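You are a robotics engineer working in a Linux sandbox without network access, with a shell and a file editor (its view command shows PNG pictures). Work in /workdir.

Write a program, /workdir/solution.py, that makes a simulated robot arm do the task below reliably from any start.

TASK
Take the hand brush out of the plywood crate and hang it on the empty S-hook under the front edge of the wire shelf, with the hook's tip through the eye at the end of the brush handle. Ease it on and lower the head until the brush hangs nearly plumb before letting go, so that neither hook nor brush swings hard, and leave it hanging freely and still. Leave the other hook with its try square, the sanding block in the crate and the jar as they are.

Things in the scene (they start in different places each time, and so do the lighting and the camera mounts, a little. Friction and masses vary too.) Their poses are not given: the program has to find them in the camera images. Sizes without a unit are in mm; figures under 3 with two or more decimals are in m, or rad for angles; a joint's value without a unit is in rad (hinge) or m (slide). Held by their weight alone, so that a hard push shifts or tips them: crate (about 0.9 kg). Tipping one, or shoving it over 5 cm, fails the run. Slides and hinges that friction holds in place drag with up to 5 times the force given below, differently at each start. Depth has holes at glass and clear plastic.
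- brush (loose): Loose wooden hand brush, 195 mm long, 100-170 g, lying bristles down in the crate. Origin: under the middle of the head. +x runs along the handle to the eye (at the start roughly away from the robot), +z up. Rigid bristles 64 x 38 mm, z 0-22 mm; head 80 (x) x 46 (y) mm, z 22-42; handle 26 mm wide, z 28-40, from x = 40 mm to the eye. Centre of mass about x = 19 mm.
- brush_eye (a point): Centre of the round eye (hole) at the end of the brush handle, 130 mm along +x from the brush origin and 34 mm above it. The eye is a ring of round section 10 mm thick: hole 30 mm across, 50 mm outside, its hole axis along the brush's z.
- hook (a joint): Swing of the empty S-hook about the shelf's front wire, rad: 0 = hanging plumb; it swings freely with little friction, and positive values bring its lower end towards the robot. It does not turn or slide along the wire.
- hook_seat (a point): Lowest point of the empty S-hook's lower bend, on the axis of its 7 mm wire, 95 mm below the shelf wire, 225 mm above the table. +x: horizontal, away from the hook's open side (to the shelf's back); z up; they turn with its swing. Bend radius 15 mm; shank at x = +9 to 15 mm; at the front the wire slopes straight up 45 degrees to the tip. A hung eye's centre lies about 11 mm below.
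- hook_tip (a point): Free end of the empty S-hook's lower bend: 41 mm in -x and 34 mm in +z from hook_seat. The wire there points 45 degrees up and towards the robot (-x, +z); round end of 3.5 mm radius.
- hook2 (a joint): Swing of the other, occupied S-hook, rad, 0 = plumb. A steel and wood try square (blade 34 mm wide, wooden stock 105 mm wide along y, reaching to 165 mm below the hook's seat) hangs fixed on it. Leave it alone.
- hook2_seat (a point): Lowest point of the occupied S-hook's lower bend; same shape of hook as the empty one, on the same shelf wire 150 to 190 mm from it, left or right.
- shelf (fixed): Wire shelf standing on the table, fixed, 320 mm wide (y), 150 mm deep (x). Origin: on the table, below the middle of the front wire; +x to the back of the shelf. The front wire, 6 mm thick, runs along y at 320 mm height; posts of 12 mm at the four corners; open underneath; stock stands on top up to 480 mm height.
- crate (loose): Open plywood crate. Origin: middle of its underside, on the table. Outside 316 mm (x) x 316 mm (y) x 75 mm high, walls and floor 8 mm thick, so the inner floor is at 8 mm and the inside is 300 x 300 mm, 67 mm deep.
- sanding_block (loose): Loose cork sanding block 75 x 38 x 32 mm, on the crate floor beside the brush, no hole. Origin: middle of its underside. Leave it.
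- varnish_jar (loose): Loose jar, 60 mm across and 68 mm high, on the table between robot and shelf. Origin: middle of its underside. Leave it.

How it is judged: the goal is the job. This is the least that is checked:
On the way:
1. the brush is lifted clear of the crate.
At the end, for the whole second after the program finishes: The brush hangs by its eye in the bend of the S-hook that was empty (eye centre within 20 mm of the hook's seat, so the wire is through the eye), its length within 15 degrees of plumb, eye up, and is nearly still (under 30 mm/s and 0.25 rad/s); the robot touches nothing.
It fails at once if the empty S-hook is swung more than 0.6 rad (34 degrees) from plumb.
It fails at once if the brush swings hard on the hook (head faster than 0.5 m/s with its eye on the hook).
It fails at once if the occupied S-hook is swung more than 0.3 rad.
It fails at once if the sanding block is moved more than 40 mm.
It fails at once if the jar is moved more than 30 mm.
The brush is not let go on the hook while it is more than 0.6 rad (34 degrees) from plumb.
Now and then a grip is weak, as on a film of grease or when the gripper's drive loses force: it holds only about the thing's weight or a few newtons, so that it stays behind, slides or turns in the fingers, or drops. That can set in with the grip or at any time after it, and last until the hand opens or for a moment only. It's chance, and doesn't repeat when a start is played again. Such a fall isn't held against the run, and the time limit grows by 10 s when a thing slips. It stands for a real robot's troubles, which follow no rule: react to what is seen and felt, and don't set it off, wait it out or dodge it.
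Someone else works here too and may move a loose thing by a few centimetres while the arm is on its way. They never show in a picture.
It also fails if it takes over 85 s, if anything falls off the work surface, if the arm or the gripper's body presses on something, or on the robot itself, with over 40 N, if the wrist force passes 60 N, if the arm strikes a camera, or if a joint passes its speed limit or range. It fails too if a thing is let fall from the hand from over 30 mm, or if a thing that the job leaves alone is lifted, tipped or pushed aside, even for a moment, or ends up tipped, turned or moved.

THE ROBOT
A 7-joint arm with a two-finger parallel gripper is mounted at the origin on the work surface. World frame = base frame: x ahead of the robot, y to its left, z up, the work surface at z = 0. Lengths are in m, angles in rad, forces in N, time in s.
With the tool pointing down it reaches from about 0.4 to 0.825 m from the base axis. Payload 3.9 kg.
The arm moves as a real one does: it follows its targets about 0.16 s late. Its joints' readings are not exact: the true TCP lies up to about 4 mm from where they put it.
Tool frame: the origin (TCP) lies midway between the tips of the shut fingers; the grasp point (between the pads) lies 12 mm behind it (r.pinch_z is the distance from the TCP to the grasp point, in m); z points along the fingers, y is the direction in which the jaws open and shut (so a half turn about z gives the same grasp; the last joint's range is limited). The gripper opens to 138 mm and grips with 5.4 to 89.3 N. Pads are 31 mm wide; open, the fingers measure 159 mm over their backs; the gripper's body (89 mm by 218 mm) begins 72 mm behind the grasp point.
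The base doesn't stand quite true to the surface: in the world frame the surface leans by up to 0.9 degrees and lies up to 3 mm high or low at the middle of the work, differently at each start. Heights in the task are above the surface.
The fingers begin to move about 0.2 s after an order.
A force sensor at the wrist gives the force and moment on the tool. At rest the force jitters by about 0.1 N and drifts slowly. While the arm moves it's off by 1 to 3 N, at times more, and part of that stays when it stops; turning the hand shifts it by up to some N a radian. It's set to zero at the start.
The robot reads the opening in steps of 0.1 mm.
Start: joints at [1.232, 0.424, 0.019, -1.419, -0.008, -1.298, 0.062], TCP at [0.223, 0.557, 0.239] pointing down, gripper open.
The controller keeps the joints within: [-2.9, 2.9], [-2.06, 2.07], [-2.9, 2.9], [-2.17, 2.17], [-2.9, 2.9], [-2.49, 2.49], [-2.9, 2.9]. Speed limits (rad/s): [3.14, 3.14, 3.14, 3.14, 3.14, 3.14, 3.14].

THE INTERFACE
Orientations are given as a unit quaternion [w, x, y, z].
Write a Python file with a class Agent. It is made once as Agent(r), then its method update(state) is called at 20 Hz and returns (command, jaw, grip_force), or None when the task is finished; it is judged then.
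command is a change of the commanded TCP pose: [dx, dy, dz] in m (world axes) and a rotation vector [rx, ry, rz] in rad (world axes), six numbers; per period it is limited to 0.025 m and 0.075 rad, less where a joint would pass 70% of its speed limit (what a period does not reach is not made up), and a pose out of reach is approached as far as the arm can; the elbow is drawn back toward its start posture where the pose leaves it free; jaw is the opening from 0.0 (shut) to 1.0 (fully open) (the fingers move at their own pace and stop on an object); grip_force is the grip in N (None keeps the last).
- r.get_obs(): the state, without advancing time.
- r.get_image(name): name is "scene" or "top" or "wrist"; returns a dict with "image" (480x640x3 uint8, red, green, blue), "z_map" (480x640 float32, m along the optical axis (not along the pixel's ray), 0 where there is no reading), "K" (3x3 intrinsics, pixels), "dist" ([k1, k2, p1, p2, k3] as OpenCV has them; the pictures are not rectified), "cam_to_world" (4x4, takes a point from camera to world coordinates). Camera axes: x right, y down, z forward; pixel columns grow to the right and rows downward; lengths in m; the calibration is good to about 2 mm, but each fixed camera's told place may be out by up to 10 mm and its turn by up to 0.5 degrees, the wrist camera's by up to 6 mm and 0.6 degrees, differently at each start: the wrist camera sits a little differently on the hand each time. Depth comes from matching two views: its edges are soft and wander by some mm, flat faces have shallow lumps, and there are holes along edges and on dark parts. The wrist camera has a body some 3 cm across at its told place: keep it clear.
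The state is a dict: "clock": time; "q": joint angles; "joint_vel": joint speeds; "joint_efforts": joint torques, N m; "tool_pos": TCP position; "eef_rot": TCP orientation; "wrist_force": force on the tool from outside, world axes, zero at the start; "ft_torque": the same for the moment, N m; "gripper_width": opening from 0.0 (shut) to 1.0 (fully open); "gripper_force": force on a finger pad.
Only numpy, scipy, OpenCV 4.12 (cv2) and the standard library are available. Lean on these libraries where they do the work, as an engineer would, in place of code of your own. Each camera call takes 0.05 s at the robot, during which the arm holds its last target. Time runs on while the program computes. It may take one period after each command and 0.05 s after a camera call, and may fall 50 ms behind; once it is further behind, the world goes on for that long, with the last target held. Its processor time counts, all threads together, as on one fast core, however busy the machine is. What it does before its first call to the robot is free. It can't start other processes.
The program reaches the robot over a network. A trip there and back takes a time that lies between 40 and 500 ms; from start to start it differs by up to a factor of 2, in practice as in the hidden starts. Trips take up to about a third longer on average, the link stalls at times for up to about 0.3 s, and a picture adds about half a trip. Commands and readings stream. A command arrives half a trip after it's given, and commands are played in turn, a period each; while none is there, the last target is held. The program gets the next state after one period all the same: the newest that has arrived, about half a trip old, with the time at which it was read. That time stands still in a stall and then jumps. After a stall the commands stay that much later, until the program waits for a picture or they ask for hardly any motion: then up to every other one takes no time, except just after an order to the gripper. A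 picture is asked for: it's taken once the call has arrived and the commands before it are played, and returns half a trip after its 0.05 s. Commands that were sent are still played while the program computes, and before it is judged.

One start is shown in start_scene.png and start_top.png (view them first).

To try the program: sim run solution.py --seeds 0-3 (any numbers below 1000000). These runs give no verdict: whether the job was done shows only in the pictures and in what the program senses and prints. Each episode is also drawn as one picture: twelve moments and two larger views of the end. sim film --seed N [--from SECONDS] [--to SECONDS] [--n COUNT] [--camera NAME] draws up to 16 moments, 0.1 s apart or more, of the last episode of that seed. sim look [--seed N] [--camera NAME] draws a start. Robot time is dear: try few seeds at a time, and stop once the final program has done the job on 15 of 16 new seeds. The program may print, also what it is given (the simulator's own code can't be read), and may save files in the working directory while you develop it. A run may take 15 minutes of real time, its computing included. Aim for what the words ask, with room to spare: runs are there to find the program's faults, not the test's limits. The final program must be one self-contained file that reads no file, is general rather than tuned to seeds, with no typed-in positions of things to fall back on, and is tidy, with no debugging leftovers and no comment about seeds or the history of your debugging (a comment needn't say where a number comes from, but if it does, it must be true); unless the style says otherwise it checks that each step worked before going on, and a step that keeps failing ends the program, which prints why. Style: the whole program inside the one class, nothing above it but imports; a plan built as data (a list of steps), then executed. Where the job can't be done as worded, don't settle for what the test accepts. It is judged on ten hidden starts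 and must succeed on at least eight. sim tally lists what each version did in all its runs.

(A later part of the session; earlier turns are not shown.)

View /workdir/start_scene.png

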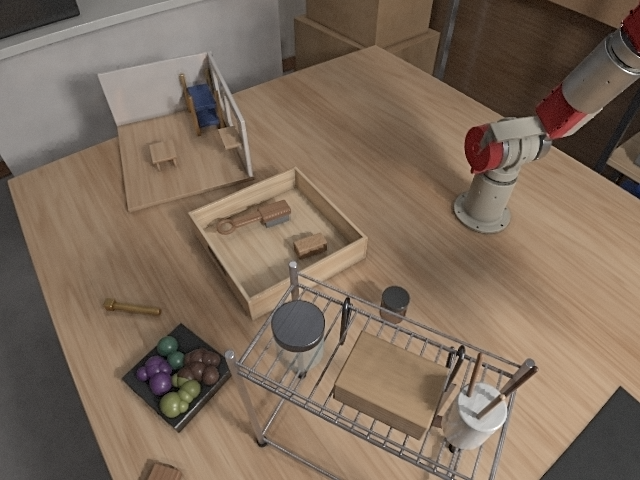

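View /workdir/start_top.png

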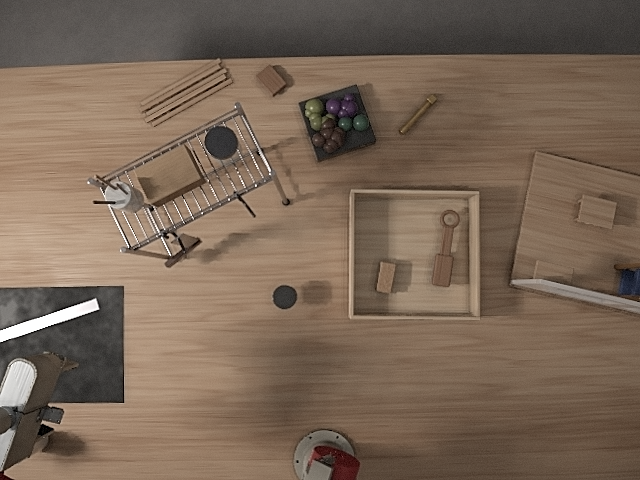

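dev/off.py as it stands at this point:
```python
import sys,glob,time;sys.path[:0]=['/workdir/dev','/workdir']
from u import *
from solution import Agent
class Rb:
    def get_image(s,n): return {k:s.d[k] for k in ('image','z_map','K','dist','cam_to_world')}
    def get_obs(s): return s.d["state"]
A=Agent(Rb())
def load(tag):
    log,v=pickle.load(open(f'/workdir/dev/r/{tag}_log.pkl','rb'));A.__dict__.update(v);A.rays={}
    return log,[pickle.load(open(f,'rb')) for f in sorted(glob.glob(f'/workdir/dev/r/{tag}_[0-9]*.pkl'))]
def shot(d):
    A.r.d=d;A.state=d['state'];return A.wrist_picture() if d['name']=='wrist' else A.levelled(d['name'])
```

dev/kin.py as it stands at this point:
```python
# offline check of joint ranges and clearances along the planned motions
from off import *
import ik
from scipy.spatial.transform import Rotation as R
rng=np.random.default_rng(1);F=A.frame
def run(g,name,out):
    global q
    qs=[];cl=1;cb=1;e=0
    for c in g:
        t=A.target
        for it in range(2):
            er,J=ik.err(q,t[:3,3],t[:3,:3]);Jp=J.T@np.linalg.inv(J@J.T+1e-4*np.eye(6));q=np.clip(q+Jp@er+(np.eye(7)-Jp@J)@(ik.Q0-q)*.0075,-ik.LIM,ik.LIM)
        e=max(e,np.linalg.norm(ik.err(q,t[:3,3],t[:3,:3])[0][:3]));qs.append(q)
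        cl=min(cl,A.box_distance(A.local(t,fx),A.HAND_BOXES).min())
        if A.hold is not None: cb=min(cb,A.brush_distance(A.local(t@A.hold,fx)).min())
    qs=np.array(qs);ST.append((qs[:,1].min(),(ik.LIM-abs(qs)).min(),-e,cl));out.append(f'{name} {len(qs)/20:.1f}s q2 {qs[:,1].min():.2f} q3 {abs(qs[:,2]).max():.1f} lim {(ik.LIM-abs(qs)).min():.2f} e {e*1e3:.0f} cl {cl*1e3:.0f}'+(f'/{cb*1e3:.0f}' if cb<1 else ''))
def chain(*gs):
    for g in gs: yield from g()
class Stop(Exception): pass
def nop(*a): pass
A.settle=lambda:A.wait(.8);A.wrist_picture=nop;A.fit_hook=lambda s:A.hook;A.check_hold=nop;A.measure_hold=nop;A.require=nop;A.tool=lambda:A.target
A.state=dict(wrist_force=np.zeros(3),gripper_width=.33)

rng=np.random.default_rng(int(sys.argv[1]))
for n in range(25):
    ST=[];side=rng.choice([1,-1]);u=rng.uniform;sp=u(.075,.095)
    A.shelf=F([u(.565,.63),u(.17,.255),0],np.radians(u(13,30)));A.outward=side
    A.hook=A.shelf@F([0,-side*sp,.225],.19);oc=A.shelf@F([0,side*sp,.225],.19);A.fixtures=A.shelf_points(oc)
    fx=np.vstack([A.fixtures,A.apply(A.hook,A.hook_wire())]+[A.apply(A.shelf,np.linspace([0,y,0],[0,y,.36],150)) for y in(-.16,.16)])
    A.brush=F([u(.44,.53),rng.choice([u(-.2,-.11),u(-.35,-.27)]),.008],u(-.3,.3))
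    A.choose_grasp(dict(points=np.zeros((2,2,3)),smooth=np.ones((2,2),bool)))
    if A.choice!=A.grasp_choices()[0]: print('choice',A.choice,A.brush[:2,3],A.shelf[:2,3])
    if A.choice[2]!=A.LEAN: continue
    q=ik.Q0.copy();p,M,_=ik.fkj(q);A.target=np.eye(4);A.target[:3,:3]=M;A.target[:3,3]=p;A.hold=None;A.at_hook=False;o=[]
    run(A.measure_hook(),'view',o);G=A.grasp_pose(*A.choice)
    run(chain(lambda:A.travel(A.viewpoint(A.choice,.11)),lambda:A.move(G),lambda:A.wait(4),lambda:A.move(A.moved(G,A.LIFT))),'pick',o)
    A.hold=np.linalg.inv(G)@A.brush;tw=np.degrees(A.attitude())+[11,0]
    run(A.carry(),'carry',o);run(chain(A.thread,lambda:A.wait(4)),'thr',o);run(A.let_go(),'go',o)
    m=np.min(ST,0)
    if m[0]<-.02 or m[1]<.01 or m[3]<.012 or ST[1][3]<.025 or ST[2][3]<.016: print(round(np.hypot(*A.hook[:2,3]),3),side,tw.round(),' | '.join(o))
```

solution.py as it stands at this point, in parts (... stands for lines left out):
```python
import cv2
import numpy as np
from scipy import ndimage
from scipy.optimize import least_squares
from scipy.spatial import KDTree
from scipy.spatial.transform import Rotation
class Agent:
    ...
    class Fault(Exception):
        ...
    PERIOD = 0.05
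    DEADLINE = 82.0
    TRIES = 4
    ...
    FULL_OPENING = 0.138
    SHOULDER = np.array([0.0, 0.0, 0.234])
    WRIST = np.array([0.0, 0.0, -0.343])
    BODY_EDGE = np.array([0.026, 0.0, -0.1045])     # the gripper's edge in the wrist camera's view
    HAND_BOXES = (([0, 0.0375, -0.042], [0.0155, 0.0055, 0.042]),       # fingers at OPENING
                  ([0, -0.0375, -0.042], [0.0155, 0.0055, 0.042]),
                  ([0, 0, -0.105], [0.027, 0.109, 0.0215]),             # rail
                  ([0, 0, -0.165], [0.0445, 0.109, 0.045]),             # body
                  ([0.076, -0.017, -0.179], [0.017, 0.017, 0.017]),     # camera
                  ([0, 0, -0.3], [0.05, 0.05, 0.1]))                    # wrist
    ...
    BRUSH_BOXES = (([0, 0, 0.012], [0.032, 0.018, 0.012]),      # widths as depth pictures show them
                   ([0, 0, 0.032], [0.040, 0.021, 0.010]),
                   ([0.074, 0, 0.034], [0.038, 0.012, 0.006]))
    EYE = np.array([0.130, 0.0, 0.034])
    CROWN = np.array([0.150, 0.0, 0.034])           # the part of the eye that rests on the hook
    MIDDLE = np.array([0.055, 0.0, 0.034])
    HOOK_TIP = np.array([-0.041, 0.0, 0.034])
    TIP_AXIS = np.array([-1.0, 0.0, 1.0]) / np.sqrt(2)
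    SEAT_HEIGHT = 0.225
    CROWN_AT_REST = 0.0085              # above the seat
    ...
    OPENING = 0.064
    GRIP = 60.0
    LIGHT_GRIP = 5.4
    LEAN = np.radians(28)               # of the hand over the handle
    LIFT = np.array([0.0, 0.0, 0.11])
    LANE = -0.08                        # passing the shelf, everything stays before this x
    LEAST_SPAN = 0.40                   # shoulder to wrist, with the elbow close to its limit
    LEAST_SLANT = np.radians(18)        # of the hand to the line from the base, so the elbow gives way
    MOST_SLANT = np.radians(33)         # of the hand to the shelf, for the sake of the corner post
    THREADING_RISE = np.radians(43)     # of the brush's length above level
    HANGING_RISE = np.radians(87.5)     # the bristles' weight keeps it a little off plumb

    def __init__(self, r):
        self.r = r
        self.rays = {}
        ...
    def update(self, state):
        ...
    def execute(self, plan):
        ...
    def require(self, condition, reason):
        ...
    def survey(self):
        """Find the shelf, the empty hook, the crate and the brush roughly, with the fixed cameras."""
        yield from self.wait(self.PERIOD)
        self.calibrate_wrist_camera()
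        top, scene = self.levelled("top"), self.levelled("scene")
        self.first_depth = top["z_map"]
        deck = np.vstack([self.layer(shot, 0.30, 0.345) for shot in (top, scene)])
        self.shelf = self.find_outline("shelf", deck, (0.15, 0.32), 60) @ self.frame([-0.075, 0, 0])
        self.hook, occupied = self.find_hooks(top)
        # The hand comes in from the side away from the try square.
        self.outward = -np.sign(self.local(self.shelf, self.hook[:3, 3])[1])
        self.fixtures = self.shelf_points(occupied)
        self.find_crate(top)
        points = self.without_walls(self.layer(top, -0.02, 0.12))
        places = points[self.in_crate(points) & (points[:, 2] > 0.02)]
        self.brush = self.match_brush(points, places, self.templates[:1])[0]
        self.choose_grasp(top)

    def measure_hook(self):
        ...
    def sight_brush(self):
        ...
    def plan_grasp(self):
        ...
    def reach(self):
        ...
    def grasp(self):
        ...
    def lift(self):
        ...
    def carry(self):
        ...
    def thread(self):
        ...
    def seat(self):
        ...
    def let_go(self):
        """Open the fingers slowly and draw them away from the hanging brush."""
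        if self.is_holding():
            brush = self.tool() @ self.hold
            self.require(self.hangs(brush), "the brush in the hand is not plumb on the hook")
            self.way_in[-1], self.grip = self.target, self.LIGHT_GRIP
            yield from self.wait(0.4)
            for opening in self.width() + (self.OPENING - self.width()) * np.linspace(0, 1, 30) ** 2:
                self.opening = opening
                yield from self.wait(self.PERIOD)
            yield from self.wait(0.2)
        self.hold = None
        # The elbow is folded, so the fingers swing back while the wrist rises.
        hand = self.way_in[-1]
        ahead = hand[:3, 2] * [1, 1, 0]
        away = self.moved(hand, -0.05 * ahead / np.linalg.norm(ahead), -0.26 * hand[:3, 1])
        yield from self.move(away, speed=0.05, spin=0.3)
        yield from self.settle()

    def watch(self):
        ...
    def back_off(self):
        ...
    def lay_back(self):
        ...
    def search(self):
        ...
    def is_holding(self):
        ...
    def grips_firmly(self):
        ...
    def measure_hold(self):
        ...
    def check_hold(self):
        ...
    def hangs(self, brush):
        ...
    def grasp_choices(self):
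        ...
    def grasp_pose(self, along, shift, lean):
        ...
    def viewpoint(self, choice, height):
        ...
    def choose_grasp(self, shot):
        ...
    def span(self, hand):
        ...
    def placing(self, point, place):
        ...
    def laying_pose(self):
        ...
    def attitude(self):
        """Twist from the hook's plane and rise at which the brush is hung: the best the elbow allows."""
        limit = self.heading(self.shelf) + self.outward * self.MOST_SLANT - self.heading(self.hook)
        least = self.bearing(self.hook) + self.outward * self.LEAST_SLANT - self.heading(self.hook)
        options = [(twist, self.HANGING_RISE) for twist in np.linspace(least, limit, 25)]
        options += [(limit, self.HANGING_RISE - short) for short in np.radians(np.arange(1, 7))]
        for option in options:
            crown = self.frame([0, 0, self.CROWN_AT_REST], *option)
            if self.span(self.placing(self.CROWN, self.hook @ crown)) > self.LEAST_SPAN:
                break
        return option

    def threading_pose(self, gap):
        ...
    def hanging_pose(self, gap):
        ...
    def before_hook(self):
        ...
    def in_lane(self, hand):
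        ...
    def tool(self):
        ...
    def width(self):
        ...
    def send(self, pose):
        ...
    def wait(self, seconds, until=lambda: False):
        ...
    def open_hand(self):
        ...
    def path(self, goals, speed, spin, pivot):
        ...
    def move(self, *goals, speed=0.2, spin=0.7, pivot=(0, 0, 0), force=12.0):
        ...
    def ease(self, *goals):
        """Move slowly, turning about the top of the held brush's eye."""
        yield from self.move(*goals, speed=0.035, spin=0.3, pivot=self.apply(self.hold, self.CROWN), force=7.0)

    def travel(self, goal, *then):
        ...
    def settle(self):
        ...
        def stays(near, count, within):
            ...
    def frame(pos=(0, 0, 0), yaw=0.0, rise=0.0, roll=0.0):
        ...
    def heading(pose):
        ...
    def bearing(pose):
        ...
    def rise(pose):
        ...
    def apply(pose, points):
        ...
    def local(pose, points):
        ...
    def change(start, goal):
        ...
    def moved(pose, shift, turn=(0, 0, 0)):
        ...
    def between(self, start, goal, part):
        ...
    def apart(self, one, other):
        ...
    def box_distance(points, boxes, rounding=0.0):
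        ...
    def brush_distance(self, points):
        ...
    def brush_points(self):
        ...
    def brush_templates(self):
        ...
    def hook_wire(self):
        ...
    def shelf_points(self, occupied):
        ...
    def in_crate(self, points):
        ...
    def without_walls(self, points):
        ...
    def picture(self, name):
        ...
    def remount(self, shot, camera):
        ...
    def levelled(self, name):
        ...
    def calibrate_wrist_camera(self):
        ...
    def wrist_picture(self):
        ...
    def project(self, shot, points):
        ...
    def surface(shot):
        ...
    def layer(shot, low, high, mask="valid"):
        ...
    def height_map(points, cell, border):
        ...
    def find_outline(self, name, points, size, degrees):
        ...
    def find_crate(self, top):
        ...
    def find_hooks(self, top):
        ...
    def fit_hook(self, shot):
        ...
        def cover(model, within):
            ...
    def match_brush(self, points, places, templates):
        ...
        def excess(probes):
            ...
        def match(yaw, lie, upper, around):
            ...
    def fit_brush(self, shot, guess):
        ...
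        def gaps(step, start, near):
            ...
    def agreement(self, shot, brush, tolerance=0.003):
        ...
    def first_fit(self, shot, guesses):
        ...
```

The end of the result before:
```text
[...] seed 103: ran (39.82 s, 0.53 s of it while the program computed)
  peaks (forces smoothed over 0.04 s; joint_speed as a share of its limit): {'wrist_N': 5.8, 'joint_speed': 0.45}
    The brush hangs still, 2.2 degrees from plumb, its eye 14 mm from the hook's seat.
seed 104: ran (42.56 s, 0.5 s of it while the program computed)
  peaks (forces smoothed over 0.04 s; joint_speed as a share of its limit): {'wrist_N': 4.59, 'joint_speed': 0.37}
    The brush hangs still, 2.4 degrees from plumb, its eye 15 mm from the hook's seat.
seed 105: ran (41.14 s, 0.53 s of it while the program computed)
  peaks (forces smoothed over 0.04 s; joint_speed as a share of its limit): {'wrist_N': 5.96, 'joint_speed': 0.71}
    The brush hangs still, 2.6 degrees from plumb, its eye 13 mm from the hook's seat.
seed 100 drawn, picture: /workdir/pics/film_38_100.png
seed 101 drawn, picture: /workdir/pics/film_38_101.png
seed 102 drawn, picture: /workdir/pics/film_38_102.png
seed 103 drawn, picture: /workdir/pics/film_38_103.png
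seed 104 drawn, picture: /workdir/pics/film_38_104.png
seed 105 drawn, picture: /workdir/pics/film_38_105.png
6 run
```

```bash
cd /workdir; python3 - <<'E'
import sys;sys.path.insert(0,'dev')
from off import *
for tag in('09909','85763','22912','21879','35906'):
    log,D=load(tag);m={}
    for n,s,t,o in log:
        v=abs(s['joint_vel'])
        if v.max()>m.get(n,(0,))[0]: m[n]=(round(float(v.max()),2),int(v.argmax())+1,round(s['clock'],1),s['q'].round(2))
    print(tag,{k:v for k,v in m.items() if v[0]>1.2})
log,D=load('22912')
for n,s,t,o in log[::3]:
    if n=='thread': print(round(s['clock'],2),s['q'].round(2),s['joint_vel'].round(1),s['wrist_force'].round(1))
E
```

```text
09909 {'thread': (2.09, 7, 50.0, array([-0.42,  0.34,  0.43, -2.13,  1.33, -0.31, -1.92]))}
85763 {'thread': (1.77, 7, 28.8, array([-0.28,  0.32,  0.32, -2.12,  1.22, -0.39, -1.84]))}
22912 {'sight_brush': (1.34, 7, 8.3, array([ 0.12,  0.04, -0.11, -1.79,  0.2 , -1.04, -0.53])), 'thread': (1.6, 7, 27.2, array([-0.37,  0.33,  0.27, -2.12,  1.24, -0.46, -1.92]))}
21879 {'sight_brush': (1.22, 7, 8.0, array([ 0.05,  0.07, -0.1 , -1.76,  0.27, -1.08, -0.78])), 'thread': (1.56, 7, 28.0, array([-0.39,  0.33,  0.27, -2.11,  1.2 , -0.47, -1.91]))}
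35906 {'measure_hook': (1.26, 7, 3.8, array([ 0.92,  0.06, -0.31, -1.82, -0.23, -0.97,  0.63])), 'thread': (1.31, 3, 26.0, array([ 1.14,  0.42, -0.56, -2.11, -0.62, -0.21,  1.21]))}
23.87 [ 0.03  0.15  0.01 -1.93  0.21 -0.86 -0.76] [ 0.  0. -0.  0.  0.  0. -0.] [-0.1 -0.4 -1.1]
24.01 [ 0.03  0.15  0.01 -1.93  0.21 -0.86 -0.76] [-0.  0. -0.  0.  0. -0.  0.] [-0.2 -0.1 -1.2]
24.17 [ 0.03  0.15  0.01 -1.93  0.21 -0.86 -0.76] [ 0.  0. -0.  0.  0. -0. -0.] [-0.  -0.2 -1.1]
24.32 [ 0.03  0.16  0.01 -1.93  0.22 -0.86 -0.76] [ 0.  0. -0.  0.  0. -0.  0.] [-0.2 -0.5 -1.2]
24.46 [ 0.03  0.16  0.   -1.93  0.22 -0.86 -0.76] [ 0.  0. -0.  0.  0.  0.  0.] [ 0.1 -0.3 -1.1]
24.61 [ 0.04  0.16  0.   -1.93  0.22 -0.86 -0.75] [ 0.  0. -0.  0.  0.  0.  0.] [ 0.2 -0.4 -1.4]
24.77 [ 0.04  0.17 -0.   -1.92  0.22 -0.85 -0.75] [ 0.  0. -0.  0. -0.  0.  0.] [-0.3  0.  -1.6]
24.92 [ 0.05  0.17 -0.   -1.92  0.21 -0.84 -0.74] [ 0.  0. -0.  0. -0.  0.  0.] [ 0.1 -0.3 -1.6]
25.05 [ 0.05  0.18 -0.01 -1.92  0.21 -0.84 -0.74] [ 0.   0.1 -0.   0.   0.   0.   0. ] [-0.3 -0.2 -1.9]
25.22 [ 0.06  0.19 -0.01 -1.92  0.21 -0.83 -0.74] [ 0.   0.1 -0.   0.  -0.   0.1  0. ] [ 0.1  0.  -1.6]
25.37 [ 0.06  0.2  -0.01 -1.92  0.21 -0.82 -0.74] [0.  0.1 0.  0.  0.  0.1 0. ] [-0.4 -0.1 -1.4]
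25.52 [ 0.06  0.21 -0.01 -1.91  0.22 -0.81 -0.74] [0.  0.1 0.  0.  0.  0.1 0. ] [-0.2 -0.5 -1.1]
25.67 [ 0.07  0.23 -0.01 -1.91  0.22 -0.79 -0.74] [-0.   0.1  0.  -0.   0.1  0.1 -0.1] [ 0.  -0.2 -1.3]
25.81 [ 0.06  0.24 -0.01 -1.91  0.24 -0.77 -0.75] [-0.   0.1  0.   0.   0.1  0.2 -0.1] [-0.2  0.1 -1.4]
25.96 [ 0.06  0.24  0.   -1.92  0.26 -0.74 -0.78] [-0.1  0.   0.1 -0.1  0.2  0.2 -0.2] [ 1.  -0.3 -0.3]
26.11 [ 0.04  0.25  0.01 -1.94  0.3  -0.71 -0.82] [-0.1  0.   0.1 -0.1  0.3  0.3 -0.4] [-0.3 -0.8 -1.4]
26.27 [ 0.01  0.25  0.03 -1.96  0.36 -0.66 -0.89] [-0.2  0.   0.1 -0.2  0.5  0.3 -0.5] [-0.9 -0.3 -2. ]
26.42 [-0.03  0.25  0.05 -1.98  0.44 -0.61 -0.98] [-0.3  0.   0.2 -0.2  0.6  0.3 -0.8] [-0.2 -1.1 -1.5]
26.57 [-0.08  0.26  0.09 -2.01  0.55 -0.56 -1.11] [-0.4  0.   0.3 -0.2  0.8  0.3 -0.9] [-0.1 -1.  -1.6]
26.72 [-0.15  0.27  0.14 -2.04  0.69 -0.52 -1.27] [-0.5  0.1  0.4 -0.2  1.   0.3 -1.2] [-0.1 -0.2 -1.6]
26.86 [-0.23  0.28  0.19 -2.07  0.85 -0.48 -1.45] [-0.6  0.1  0.4 -0.2  1.2  0.2 -1.4] [-0.4 -0.6 -1.6]
27.02 [-0.31  0.3   0.25 -2.1   1.05 -0.46 -1.69] [-0.5  0.2  0.3 -0.2  1.3  0.1 -1.6] [-0.9  0.6 -2.2]
27.16 [-0.37  0.33  0.27 -2.12  1.24 -0.46 -1.92] [-0.3  0.2  0.  -0.1  1.2 -0.2 -1.6] [-0.4  1.5 -0.2]
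27.32 [-0.4   0.37  0.27 -2.13  1.43 -0.49 -2.14] [-0.1  0.3 -0.1 -0.1  1.1 -0.3 -1.3] [ 0.5  0.4 -1.7]
27.47 [-0.39  0.41  0.23 -2.15  1.58 -0.55 -2.32] [ 0.1  0.3 -0.4 -0.   0.8 -0.5 -1. ] [-0.5  0.1 -1.2]
27.62 [-0.36  0.45  0.17 -2.15  1.69 -0.63 -2.45] [ 0.2  0.2 -0.4 -0.   0.6 -0.5 -0.7] [-1.   0.5 -0.9]
27.76 [-0.33  0.48  0.12 -2.15  1.75 -0.69 -2.53] [ 0.2  0.2 -0.3 -0.   0.4 -0.4 -0.5] [-0.7  1.6 -0.2]
27.91 [-0.31  0.5   0.08 -2.15  1.8  -0.74 -2.58] [ 0.2  0.1 -0.2  0.   0.2 -0.3 -0.3] [-0.4  1.   0.6]
28.07 [-0.29  0.52  0.04 -2.15  1.83 -0.79 -2.61] [ 0.1  0.1 -0.2 -0.   0.2 -0.3 -0.1] [ 0.4 -0.2 -1.3]
28.22 [-0.27  0.53  0.03 -2.15  1.85 -0.82 -2.63] [ 0.1  0.  -0.1 -0.   0.1 -0.2 -0.1] [ 0.1 -0.8 -1.4]
28.36 [-0.26  0.54  0.01 -2.15  1.86 -0.83 -2.63] [ 0.1  0.  -0.1 -0.   0.  -0.1 -0. ] [-0.  -0.3 -1.4]
28.52 [-0.25  0.54  0.   -2.15  1.86 -0.84 -2.63] [ 0.1  0.  -0.1 -0.   0.  -0.   0. ] [ 0.5 -0.4 -1.6]
28.66 [-0.24  0.54 -0.01 -2.15  1.86 -0.85 -2.63] [ 0.1  0.  -0.1 -0.   0.  -0.   0. ] [ 0.6 -0.7 -1.5]
28.81 [-0.24  0.54 -0.02 -2.15  1.86 -0.85 -2.63] [ 0.   0.  -0.1  0.   0.  -0.   0. ] [ 0.7 -0.5 -1.1]
28.95 [-0.23  0.54 -0.03 -2.15  1.86 -0.86 -2.63] [ 0.   0.  -0.1  0.   0.  -0.   0. ] [ 0.2 -0.3 -1.2]
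```

```bash
cd /workdir; python3 - <<'E'
k=open('dev/kin.py').read()
k=k[:k.index("rng=np.random.default_rng(int")].replace("ST.append((qs[:,1].min(),(ik.LIM-abs(qs)).min(),-e,cl))","ST.append((abs(np.diff(qs,axis=0)).max()*20/3.14,abs(qs[:,6]).max(),abs(qs[:,3]).max(),e*1e3,-cl*1e3))")+'''
side=int(sys.argv[1]);ls=float(sys.argv[2]);sp_=float(sys.argv[3]);rng=np.random.default_rng(5);O=[]
A.LEAST_SLANT=np.radians(ls);A.ease=lambda *g:A.move(*g,speed=.035,spin=sp_,pivot=A.apply(A.hold,A.CROWN))
for n in range(24):
    ST=[];u=rng.uniform;sp=u(.075,.095)
    A.shelf=F([u(.565,.635),u(.17,.255),0],np.radians(u(13,30)));A.outward=side
    A.hook=A.shelf@F([0,-side*sp,.225],.19);oc=A.shelf@F([0,side*sp,.225],.19);fx=A.shelf_points(oc)
    A.brush=F([u(.44,.53),rng.choice([u(-.2,-.13),u(-.35,-.27)]),.008],u(-.3,.3));A.choice=A.grasp_choices()[0]
    q=ik.Q0.copy();p,M,_=ik.fkj(q);A.target=np.eye(4);A.target[:3,:3]=M;A.target[:3,3]=p;A.hold=None;A.at_hook=False;o=[]
    G=A.grasp_pose(*A.choice)
    run(chain(lambda:A.travel(A.moved(G,A.LIFT)),lambda:A.wait(6)),'pick',o)
    A.hold=np.linalg.inv(G)@A.brush
    run(A.carry(),'carry',o);run(chain(lambda:A.wait(1),A.thread,lambda:A.wait(3),A.let_go),'thr',o);O.append(ST[-1])
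print(sys.argv[1:],'speed,q7,q4,err,-clear: max',np.max(O,0).round(2),'median',np.median(O,0).round(2))
'''
open('dev/kin2.py','w').write(k)
E
export OMP_NUM_THREADS=1; printf '%s\n' "1 18 .3" "1 26 .24" "1 30 .24" "1 33 .24" "-1 18 .3" "-1 18 .24" "-1 22 .24" "-1 30 .24" | xargs -P4 -L1 python3 dev/kin2.py
```

```text
['1', '18', '.3'] speed,q7,q4,err,-clear: max [  1.45   2.66   2.15   0.17 -14.54] median [  0.6    2.61   2.14   0.02 -25.59]
['1', '26', '.24'] speed,q7,q4,err,-clear: max [  0.51   2.59   2.14   0.02 -14.47] median [  0.46   2.58   2.12   0.02 -23.41]
['1', '30', '.24'] speed,q7,q4,err,-clear: max [  0.42   2.59   2.13   0.02 -13.37] median [  0.39   2.56   2.09   0.02 -23.15]
['1', '33', '.24'] speed,q7,q4,err,-clear: max [  0.37   2.59   2.13   0.02 -10.56] median [  0.35   2.54   2.06   0.02 -21.88]
['-1', '18', '.3'] speed,q7,q4,err,-clear: max [  0.25   1.21   2.17  12.84 -13.53] median [  0.23   0.81   2.13   0.   -21.52]
['-1', '18', '.24'] speed,q7,q4,err,-clear: max [  0.21   1.17   2.17   9.89 -13.53] median [  0.19   0.79   2.13   0.   -21.52]
['-1', '22', '.24'] speed,q7,q4,err,-clear: max [  0.2    1.18   2.17   9.89 -13.53] median [  0.19   0.8    2.12   0.   -21.45]
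['-1', '30', '.24'] speed,q7,q4,err,-clear: max [  0.2    1.18   2.17   9.89 -12.52] median [  0.18   0.91   2.08   0.   -20.18]
```

```bash
cd /workdir; python3 - <<'E'
s=open('solution.py').read()
def rep(a,b,n=1):
    global s
    assert s.count(a)==n,(s.count(a),a); s=s.replace(a,b)
rep("""    LEAST_SLANT = np.radians(18)        # of the hand to the line from the base, so the elbow gives way
""","""    # Least slant of the hand to the line from the base, coming from the right (1) or the left (-1):
    # with less, the elbow does not give way and the wrist passes too near its singularity.
    LEAST_SLANT = {1: np.radians(30), -1: np.radians(-20)}
""")
rep("self.outward * self.LEAST_SLANT","self.LEAST_SLANT[self.outward]")
rep("-np.sign(self.local(self.shelf, self.hook[:3, 3])[1])","1 if self.local(occupied, self.hook[:3, 3])[1] < 0 else -1")
rep("speed=0.035, spin=0.3,","speed=0.035, spin=0.24,")
rep("away, speed=0.05, spin=0.3","away, speed=0.04, spin=0.3")
open('solution.py','w').write(s)
E
sim run solution.py --seeds 200-207 | grep -v -e printed -e drawn
```

```text
seed 200: ran (42.58 s, 0.57 s of it while the program computed)
  peaks (forces smoothed over 0.04 s; joint_speed as a share of its limit): {'wrist_N': 3.76, 'joint_speed': 0.4}
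    The brush hangs still, 2.7 degrees from plumb, its eye 14 mm from the hook's seat.
seed 201: ran (41.33 s, 0.57 s of it while the program computed)
  peaks (forces smoothed over 0.04 s; joint_speed as a share of its limit): {'wrist_N': 5.88, 'joint_speed': 0.39}
    The brush hangs still, 2.4 degrees from plumb, its eye 15 mm from the hook's seat.
seed 202: ran (40.41 s, 0.53 s of it while the program computed)
  peaks (forces smoothed over 0.04 s; joint_speed as a share of its limit): {'wrist_N': 5.9, 'joint_speed': 0.48}
    The brush hangs still, 2.4 degrees from plumb, its eye 14 mm from the hook's seat.
seed 203: ran (43.86 s, 0.53 s of it while the program computed)
  peaks (forces smoothed over 0.04 s; joint_speed as a share of its limit): {'wrist_N': 5.62, 'joint_speed': 0.4}
    The brush hangs still, 2.7 degrees from plumb, its eye 14 mm from the hook's seat.
seed 204: ran (41.63 s, 0.47 s of it while the program computed)
  peaks (forces smoothed over 0.04 s; joint_speed as a share of its limit): {'wrist_N': 5.59, 'joint_speed': 0.38}
    The brush hangs still, 2.3 degrees from plumb, its eye 14 mm from the hook's seat.
seed 205: ran (57.43 s, 0.61 s of it while the program computed)
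  peaks (forces smoothed over 0.04 s; joint_speed as a share of its limit): {'wrist_N': 4.93, 'joint_speed': 0.39}
    19.6 s, lift: this grip will not do for hanging.
    The brush hangs still, 2.5 degrees from plumb, its eye 14 mm from the hook's seat.
seed 206: ran (39.79 s, 0.57 s of it while the program computed)
  peaks (forces smoothed over 0.04 s; joint_speed as a share of its limit): {'wrist_N': 4.02, 'joint_speed': 0.47}
    The brush hangs still, 2.4 degrees from plumb, its eye 14 mm from the hook's seat.
seed 207: ran (40.52 s, 0.56 s of it while the program computed)
  peaks (forces smoothed over 0.04 s; joint_speed as a share of its limit): {'wrist_N': 5.96, 'joint_speed': 0.47}
    The brush hangs still, 2.7 degrees from plumb, its eye 15 mm from the hook's seat.
8 run
```

```bash
cd /workdir; sim run solution.py --seeds 208-215 | grep -v -e printed -e drawn; cp pics/film_*_205.png m.png
```

View /workdir/m.png

```text
seed 208: ran (41.4 s, 0.57 s of it while the program computed)
  peaks (forces smoothed over 0.04 s; joint_speed as a share of its limit): {'wrist_N': 3.38, 'joint_speed': 0.47}
    The brush hangs still, 2.8 degrees from plumb, its eye 15 mm from the hook's seat.
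seed 209: ran (39.44 s, 0.53 s of it while the program computed)
  peaks (forces smoothed over 0.04 s; joint_speed as a share of its limit): {'wrist_N': 6.1, 'joint_speed': 0.55}
    The brush hangs still, 2.4 degrees from plumb, its eye 15 mm from the hook's seat.
seed 210: ran (39.74 s, 0.53 s of it while the program computed)
  peaks (forces smoothed over 0.04 s; joint_speed as a share of its limit): {'wrist_N': 4.5, 'joint_speed': 0.45}
    The brush hangs still, 2.7 degrees from plumb, its eye 14 mm from the hook's seat.
seed 211: ran (40.45 s, 0.5 s of it while the program computed)
  peaks (forces smoothed over 0.04 s; joint_speed as a share of its limit): {'wrist_N': 4.99, 'joint_speed': 0.39}
    The brush hangs still, 2.2 degrees from plumb, its eye 15 mm from the hook's seat.
seed 212: ran (38.9 s, 0.44 s of it while the program computed)
  peaks (forces smoothed over 0.04 s; joint_speed as a share of its limit): {'wrist_N': 3.98, 'joint_speed': 0.44}
    The brush hangs still, 2.6 degrees from plumb, its eye 13 mm from the hook's seat.
seed 213: ran (57.7 s, 0.69 s of it while the program computed)
  peaks (forces smoothed over 0.04 s; joint_speed as a share of its limit): {'wrist_N': 4.99, 'joint_speed': 0.39}
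    20.0 s, lift: this grip will not do for hanging.
    The brush hangs still, 2.3 degrees from plumb, its eye 15 mm from the hook's seat.
seed 214: ran (58.16 s, 0.65 s of it while the program computed)
  peaks (forces smoothed over 0.04 s; joint_speed as a share of its limit): {'wrist_N': 5.65, 'joint_speed': 0.45}
    20.9 s, lift: the grip is weak.
    The brush hangs still, 2.8 degrees from plumb, its eye 13 mm from the hook's seat.
seed 215: ran (41.53 s, 0.48 s of it while the program computed)
  peaks (forces smoothed over 0.04 s; joint_speed as a share of its limit): {'wrist_N': 5.5, 'joint_speed': 0.36}
    The brush hangs still, 2.3 degrees from plumb, its eye 15 mm from the hook's seat.
8 run
```

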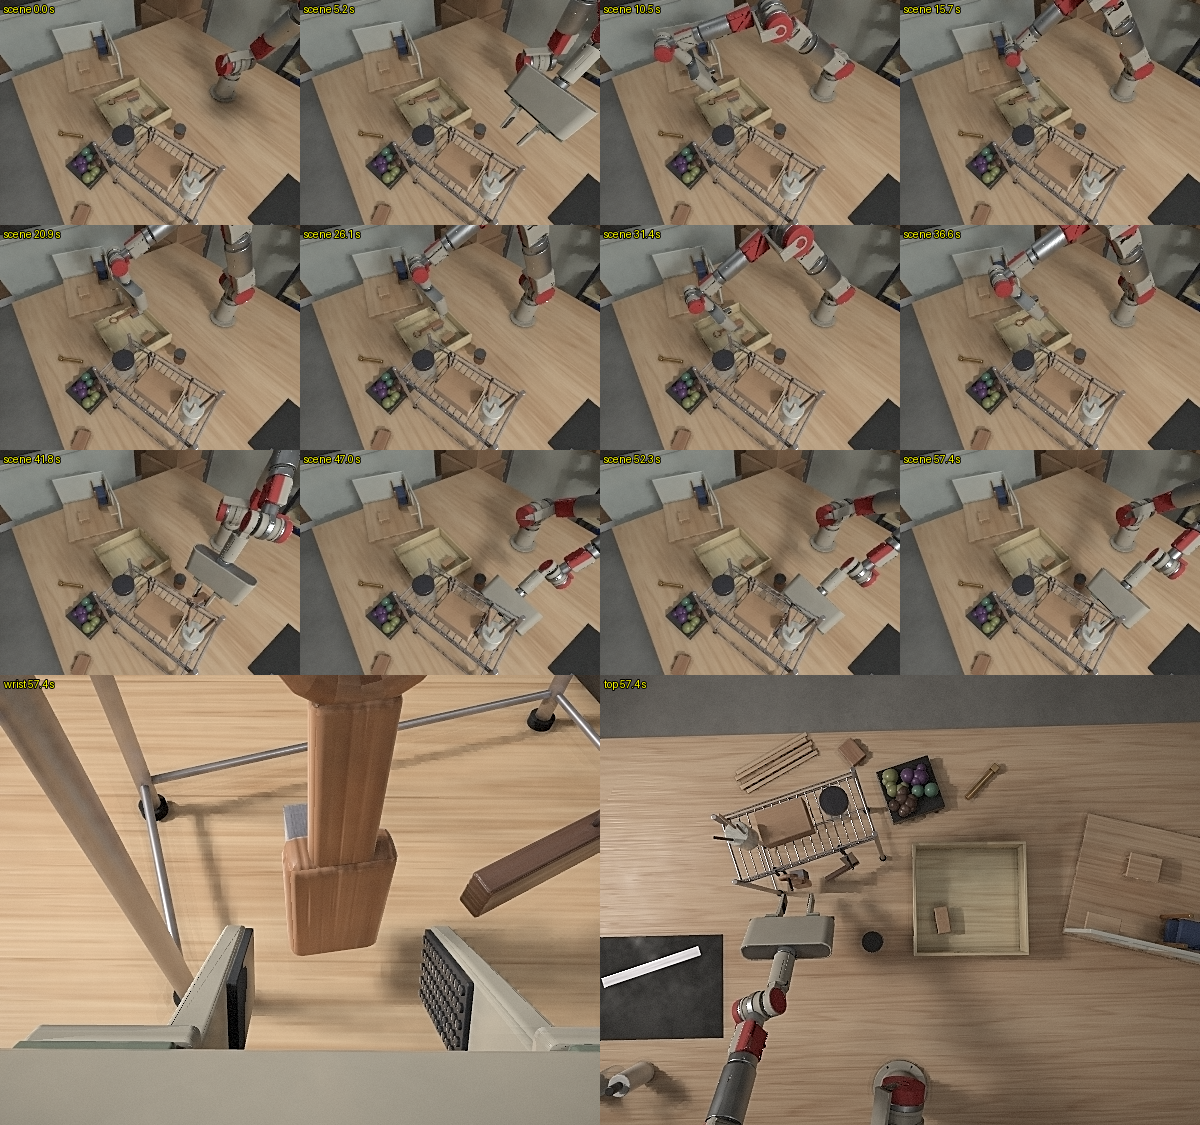

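```bash
cd /workdir; python3 - <<'E'
import subprocess,glob,cv2,numpy as np
T=[];W=[]
for s in range(200,216):
    p=subprocess.run(f'sim look --seed {s} --camera top'.split(),capture_output=True,text=True).stdout.split()[-1]
    a=cv2.resize(cv2.imread(p,0),(600,450),interpolation=cv2.INTER_AREA);f=cv2.imread(glob.glob(f'pics/film_*_{s}.png')[0]);b=cv2.cvtColor(f[675:,600:],cv2.COLOR_BGR2GRAY)
    o=cv2.resize(np.dstack([a,a,b])[110:320,70:480],None,fx=1.2,fy=1.2);o=cv2.convertScaleAbs(o,alpha=1.4)
    o=np.vstack([o,np.zeros((120,o.shape[1],3),'u1')]);o[-120:,:160]=cv2.resize(f[675:,:600],(160,120),interpolation=cv2.INTER_AREA)
    cv2.putText(o,str(s),(180,320),0,.8,(255,255,255),2);T.append(o)
cv2.imwrite('m.png',np.vstack([np.hstack(T[i:i+4]) for i in range(0,16,4)]))
for s in (205,213):
    p=subprocess.run(f'sim film --seed {s} --from 10.5 --to 17 --n 3 --camera wrist'.split(),capture_output=True,text=True).stdout.split()[-1];W.append(cv2.imread(p))
cv2.imwrite('m2.png',np.vstack(W))
E
sim tally | tail -25
```

View /workdir/m.png

View /workdir/m2.png

```text
versions 1-5: 16 runs
version 6, trial.py: 4 runs, on seeds 2,5,8-9; peak wrist force 7 N, highest fall 0 mm, largest shift of a thing to be left alone 0 mm
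version 7, trial.py: 4 runs, on seeds 2-3,11-12; peak wrist force 6 N, highest fall 0 mm, largest shift of a thing to be left alone 0 mm
version 8, trial.py: 1 runs, on seeds 13; peak wrist force 4 N, highest fall 87 mm, largest shift of a thing to be left alone 7 mm
version 9, trial.py: 1 runs, on seeds 14; peak wrist force 3 N, highest fall 87 mm, largest shift of a thing to be left alone 0 mm
version 10, trial.py: 1 runs, on seeds 14; peak wrist force 4 N, highest fall 76 mm, largest shift of a thing to be left alone 0 mm
version 11, trial.py: 1 runs, on seeds 15; peak wrist force 5 N, highest fall 53 mm, largest shift of a thing to be left alone 1 mm
version 12, trial.py: 1 runs, on seeds 16; peak wrist force 45 N, highest fall 4 mm, largest shift of a thing to be left alone 0 mm
version 13, trial.py: 1 runs, on seeds 15; peak wrist force 5 N, highest fall 93 mm, largest shift of a thing to be left alone 0 mm
version 14, trial.py: 1 runs, on seeds 17; peak wrist force 33 N, highest fall 7 mm, largest shift of a thing to be left alone 0 mm
version 15, trial.py: 1 runs, on seeds 16; peak wrist force 7 N, highest fall 2 mm, largest shift of a thing to be left alone 0 mm
version 16, solution.py: 6 runs, on seeds 100-105; peak wrist force 6 N, highest fall 0 mm, largest shift of a thing to be left alone 0 mm
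version 17, solution.py as it stands: 16 runs, on seeds 200-215; peak wrist force 6 N, highest fall 0 mm, largest shift of a thing to be left alone 0 mm
```

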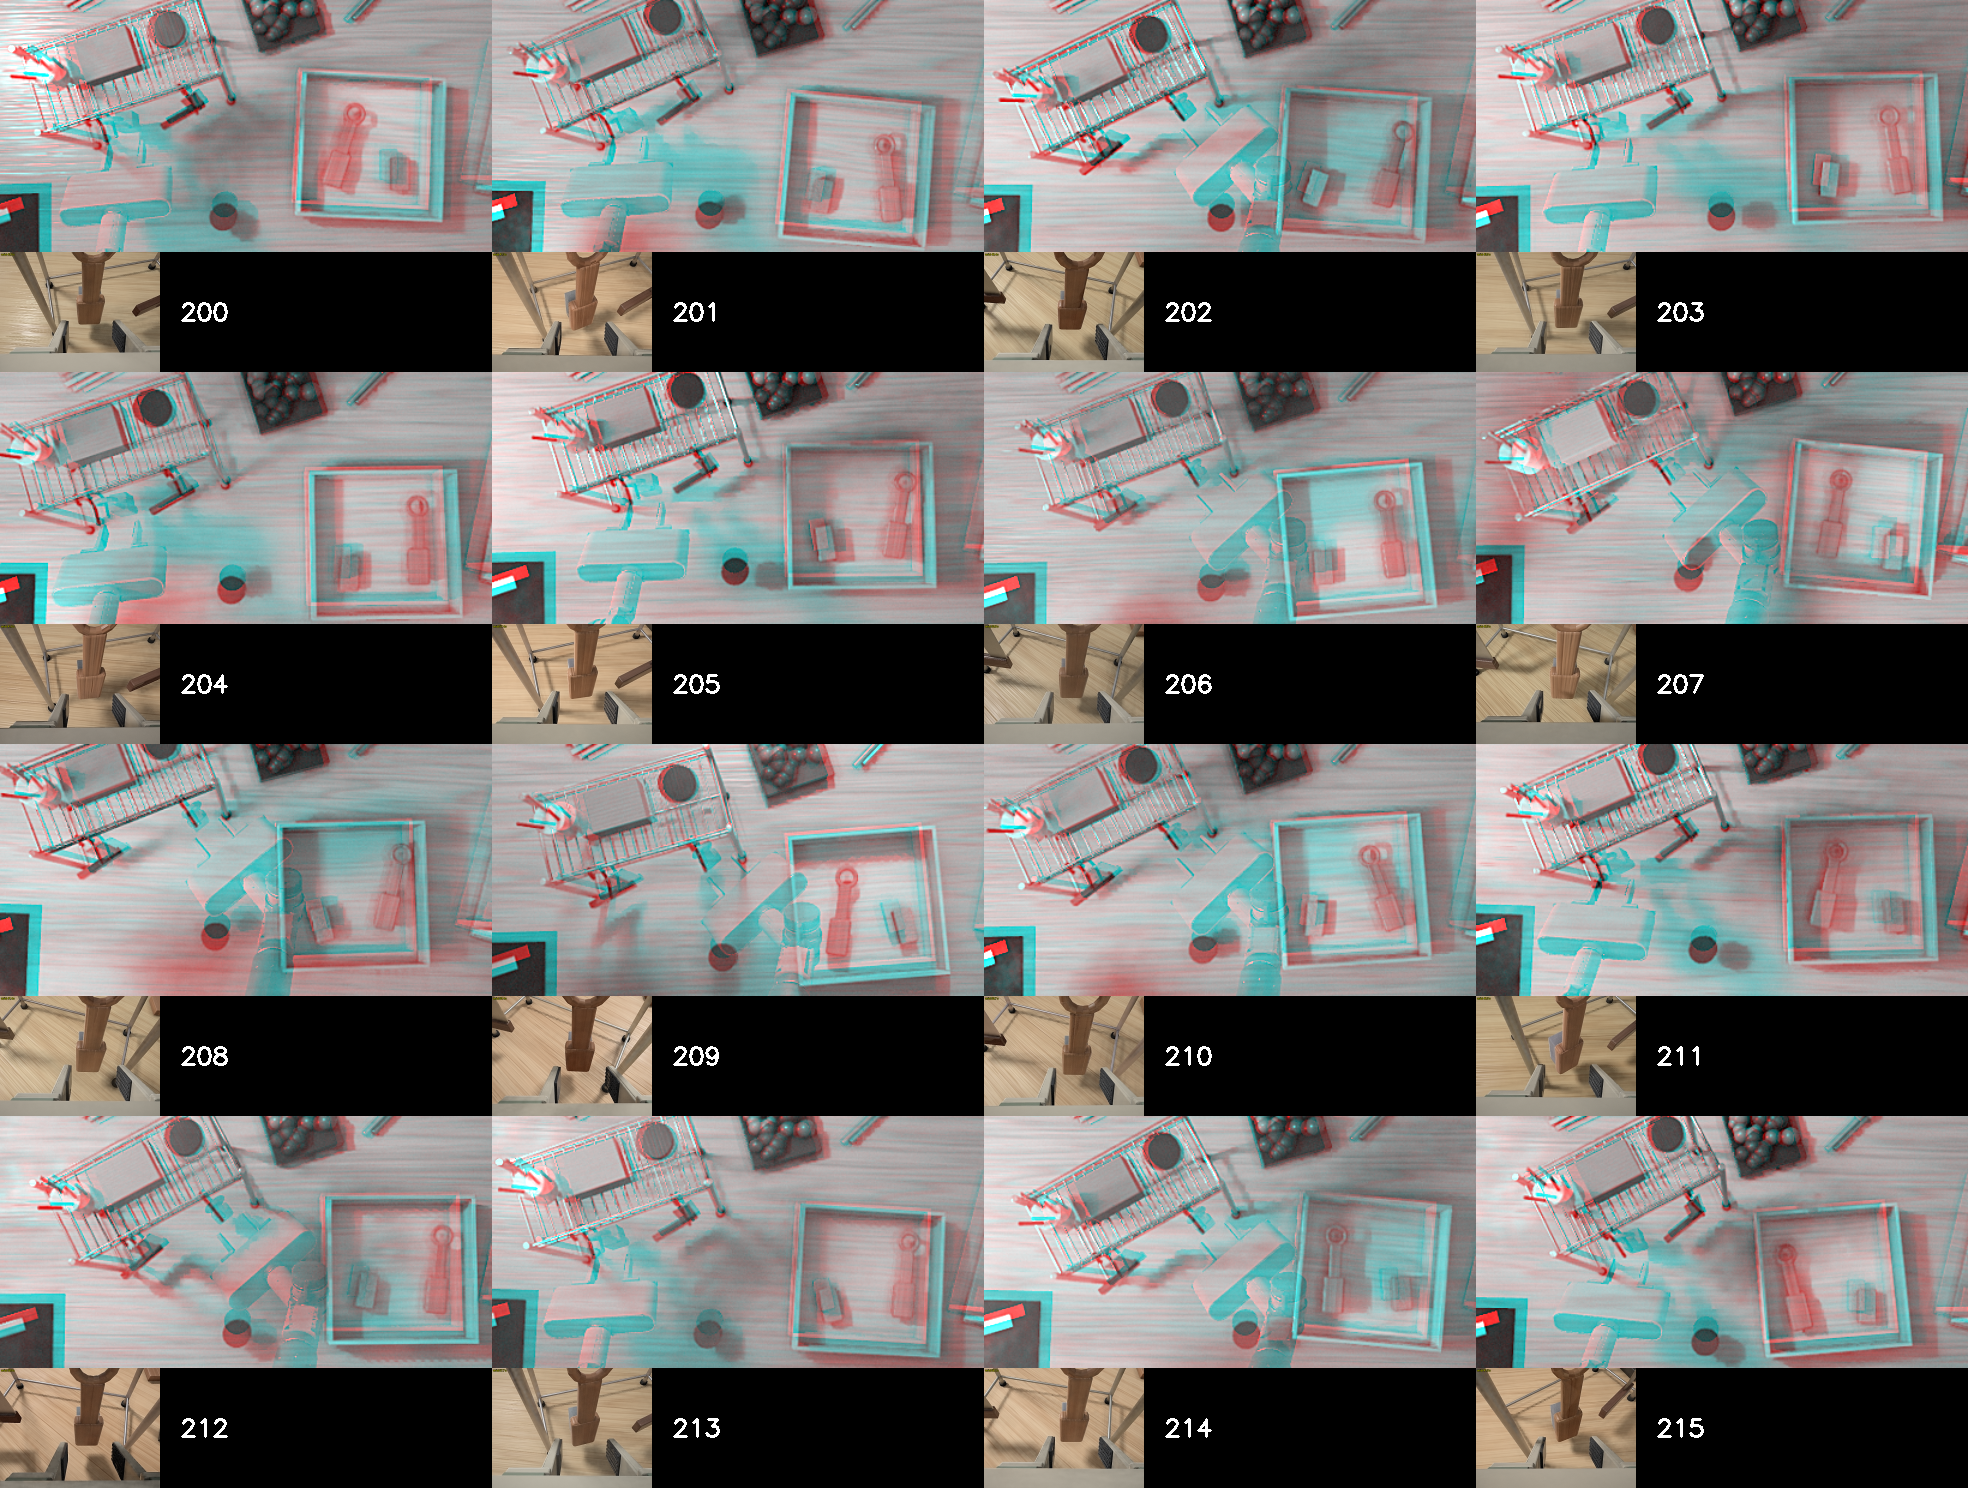

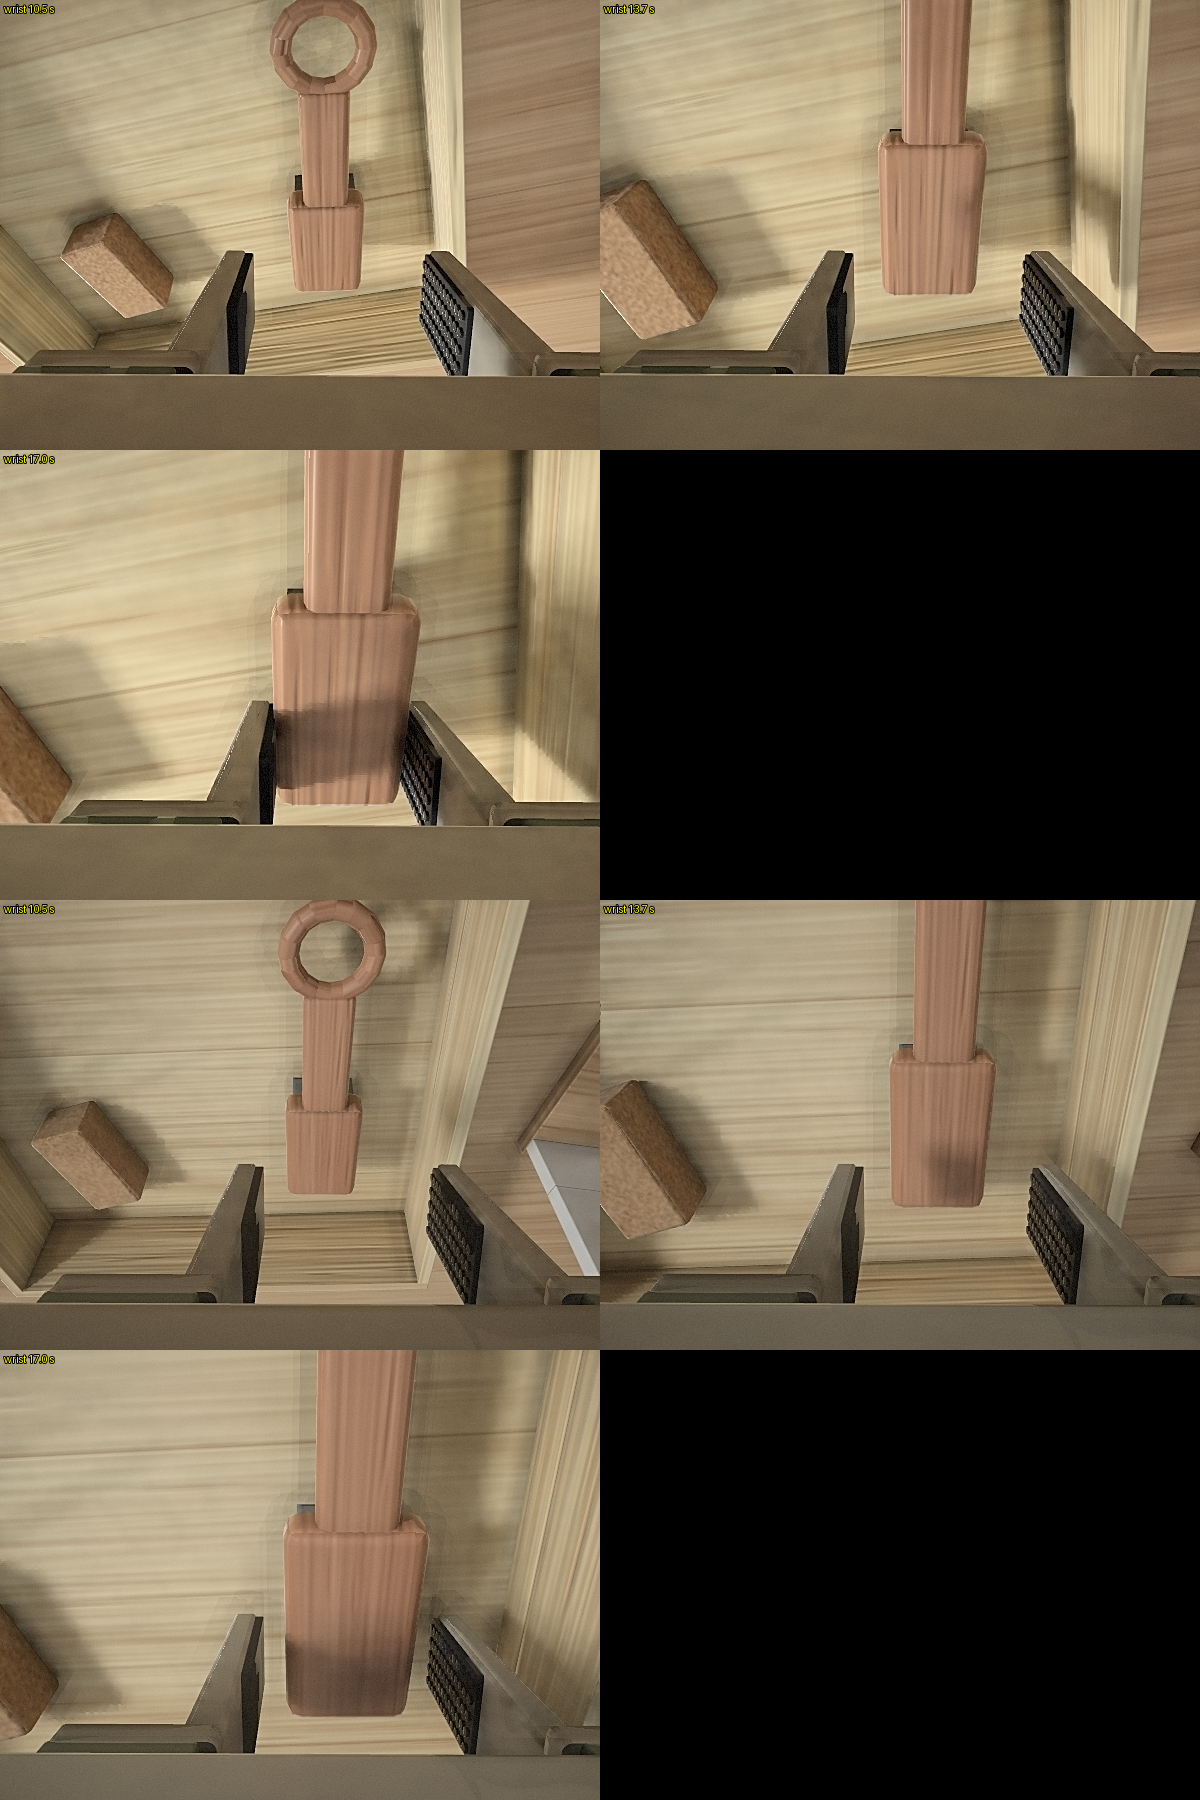

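```bash
cd /workdir; rm -rf trial.py probe.py m.png m2.png __pycache__ dev/r dev/*.pkl; grep -nE 'print\(|open\(|pickle|seed' solution.py; python3 - <<'E'
import ast,re
s=open('solution.py').read();t=ast.parse(s)
print([type(n).__name__ for n in t.body],len(s.splitlines()),max(map(len,s.splitlines())))
c=t.body[-1];names=[n.name for n in c.body if isinstance(n,ast.FunctionDef)]+[n.targets[0].id for n in c.body if isinstance(n,ast.Assign)]
print('unused:',[n for n in names if not re.search(r'self\.'+n+r'\b',s)])
E
sim tally | tail -1
```

```text
112:                print(f"{self.state['clock']:.1f} s, {step.__name__}: {fault}.")
114:                    print(f"Giving up at {step.__name__}: {fault}.")
268:                print("The brush hangs on the hook, but there was no time to see it come to rest.")
279:        print(f"The brush hangs still, {90 - np.degrees(self.rise(pose)):.1f} degrees from plumb, "
299:            print(f"Laying the brush down by feel: {fault}.")
['Import', 'Import', 'ImportFrom', 'ImportFrom', 'ImportFrom', 'ImportFrom', 'ClassDef'] 903 114
unused: ['__init__', 'update']
version 17, solution.py as it stands: 16 runs, on seeds 200-215; peak wrist force 6 N, highest fall 0 mm, largest shift of a thing to be left alone 0 mm
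```

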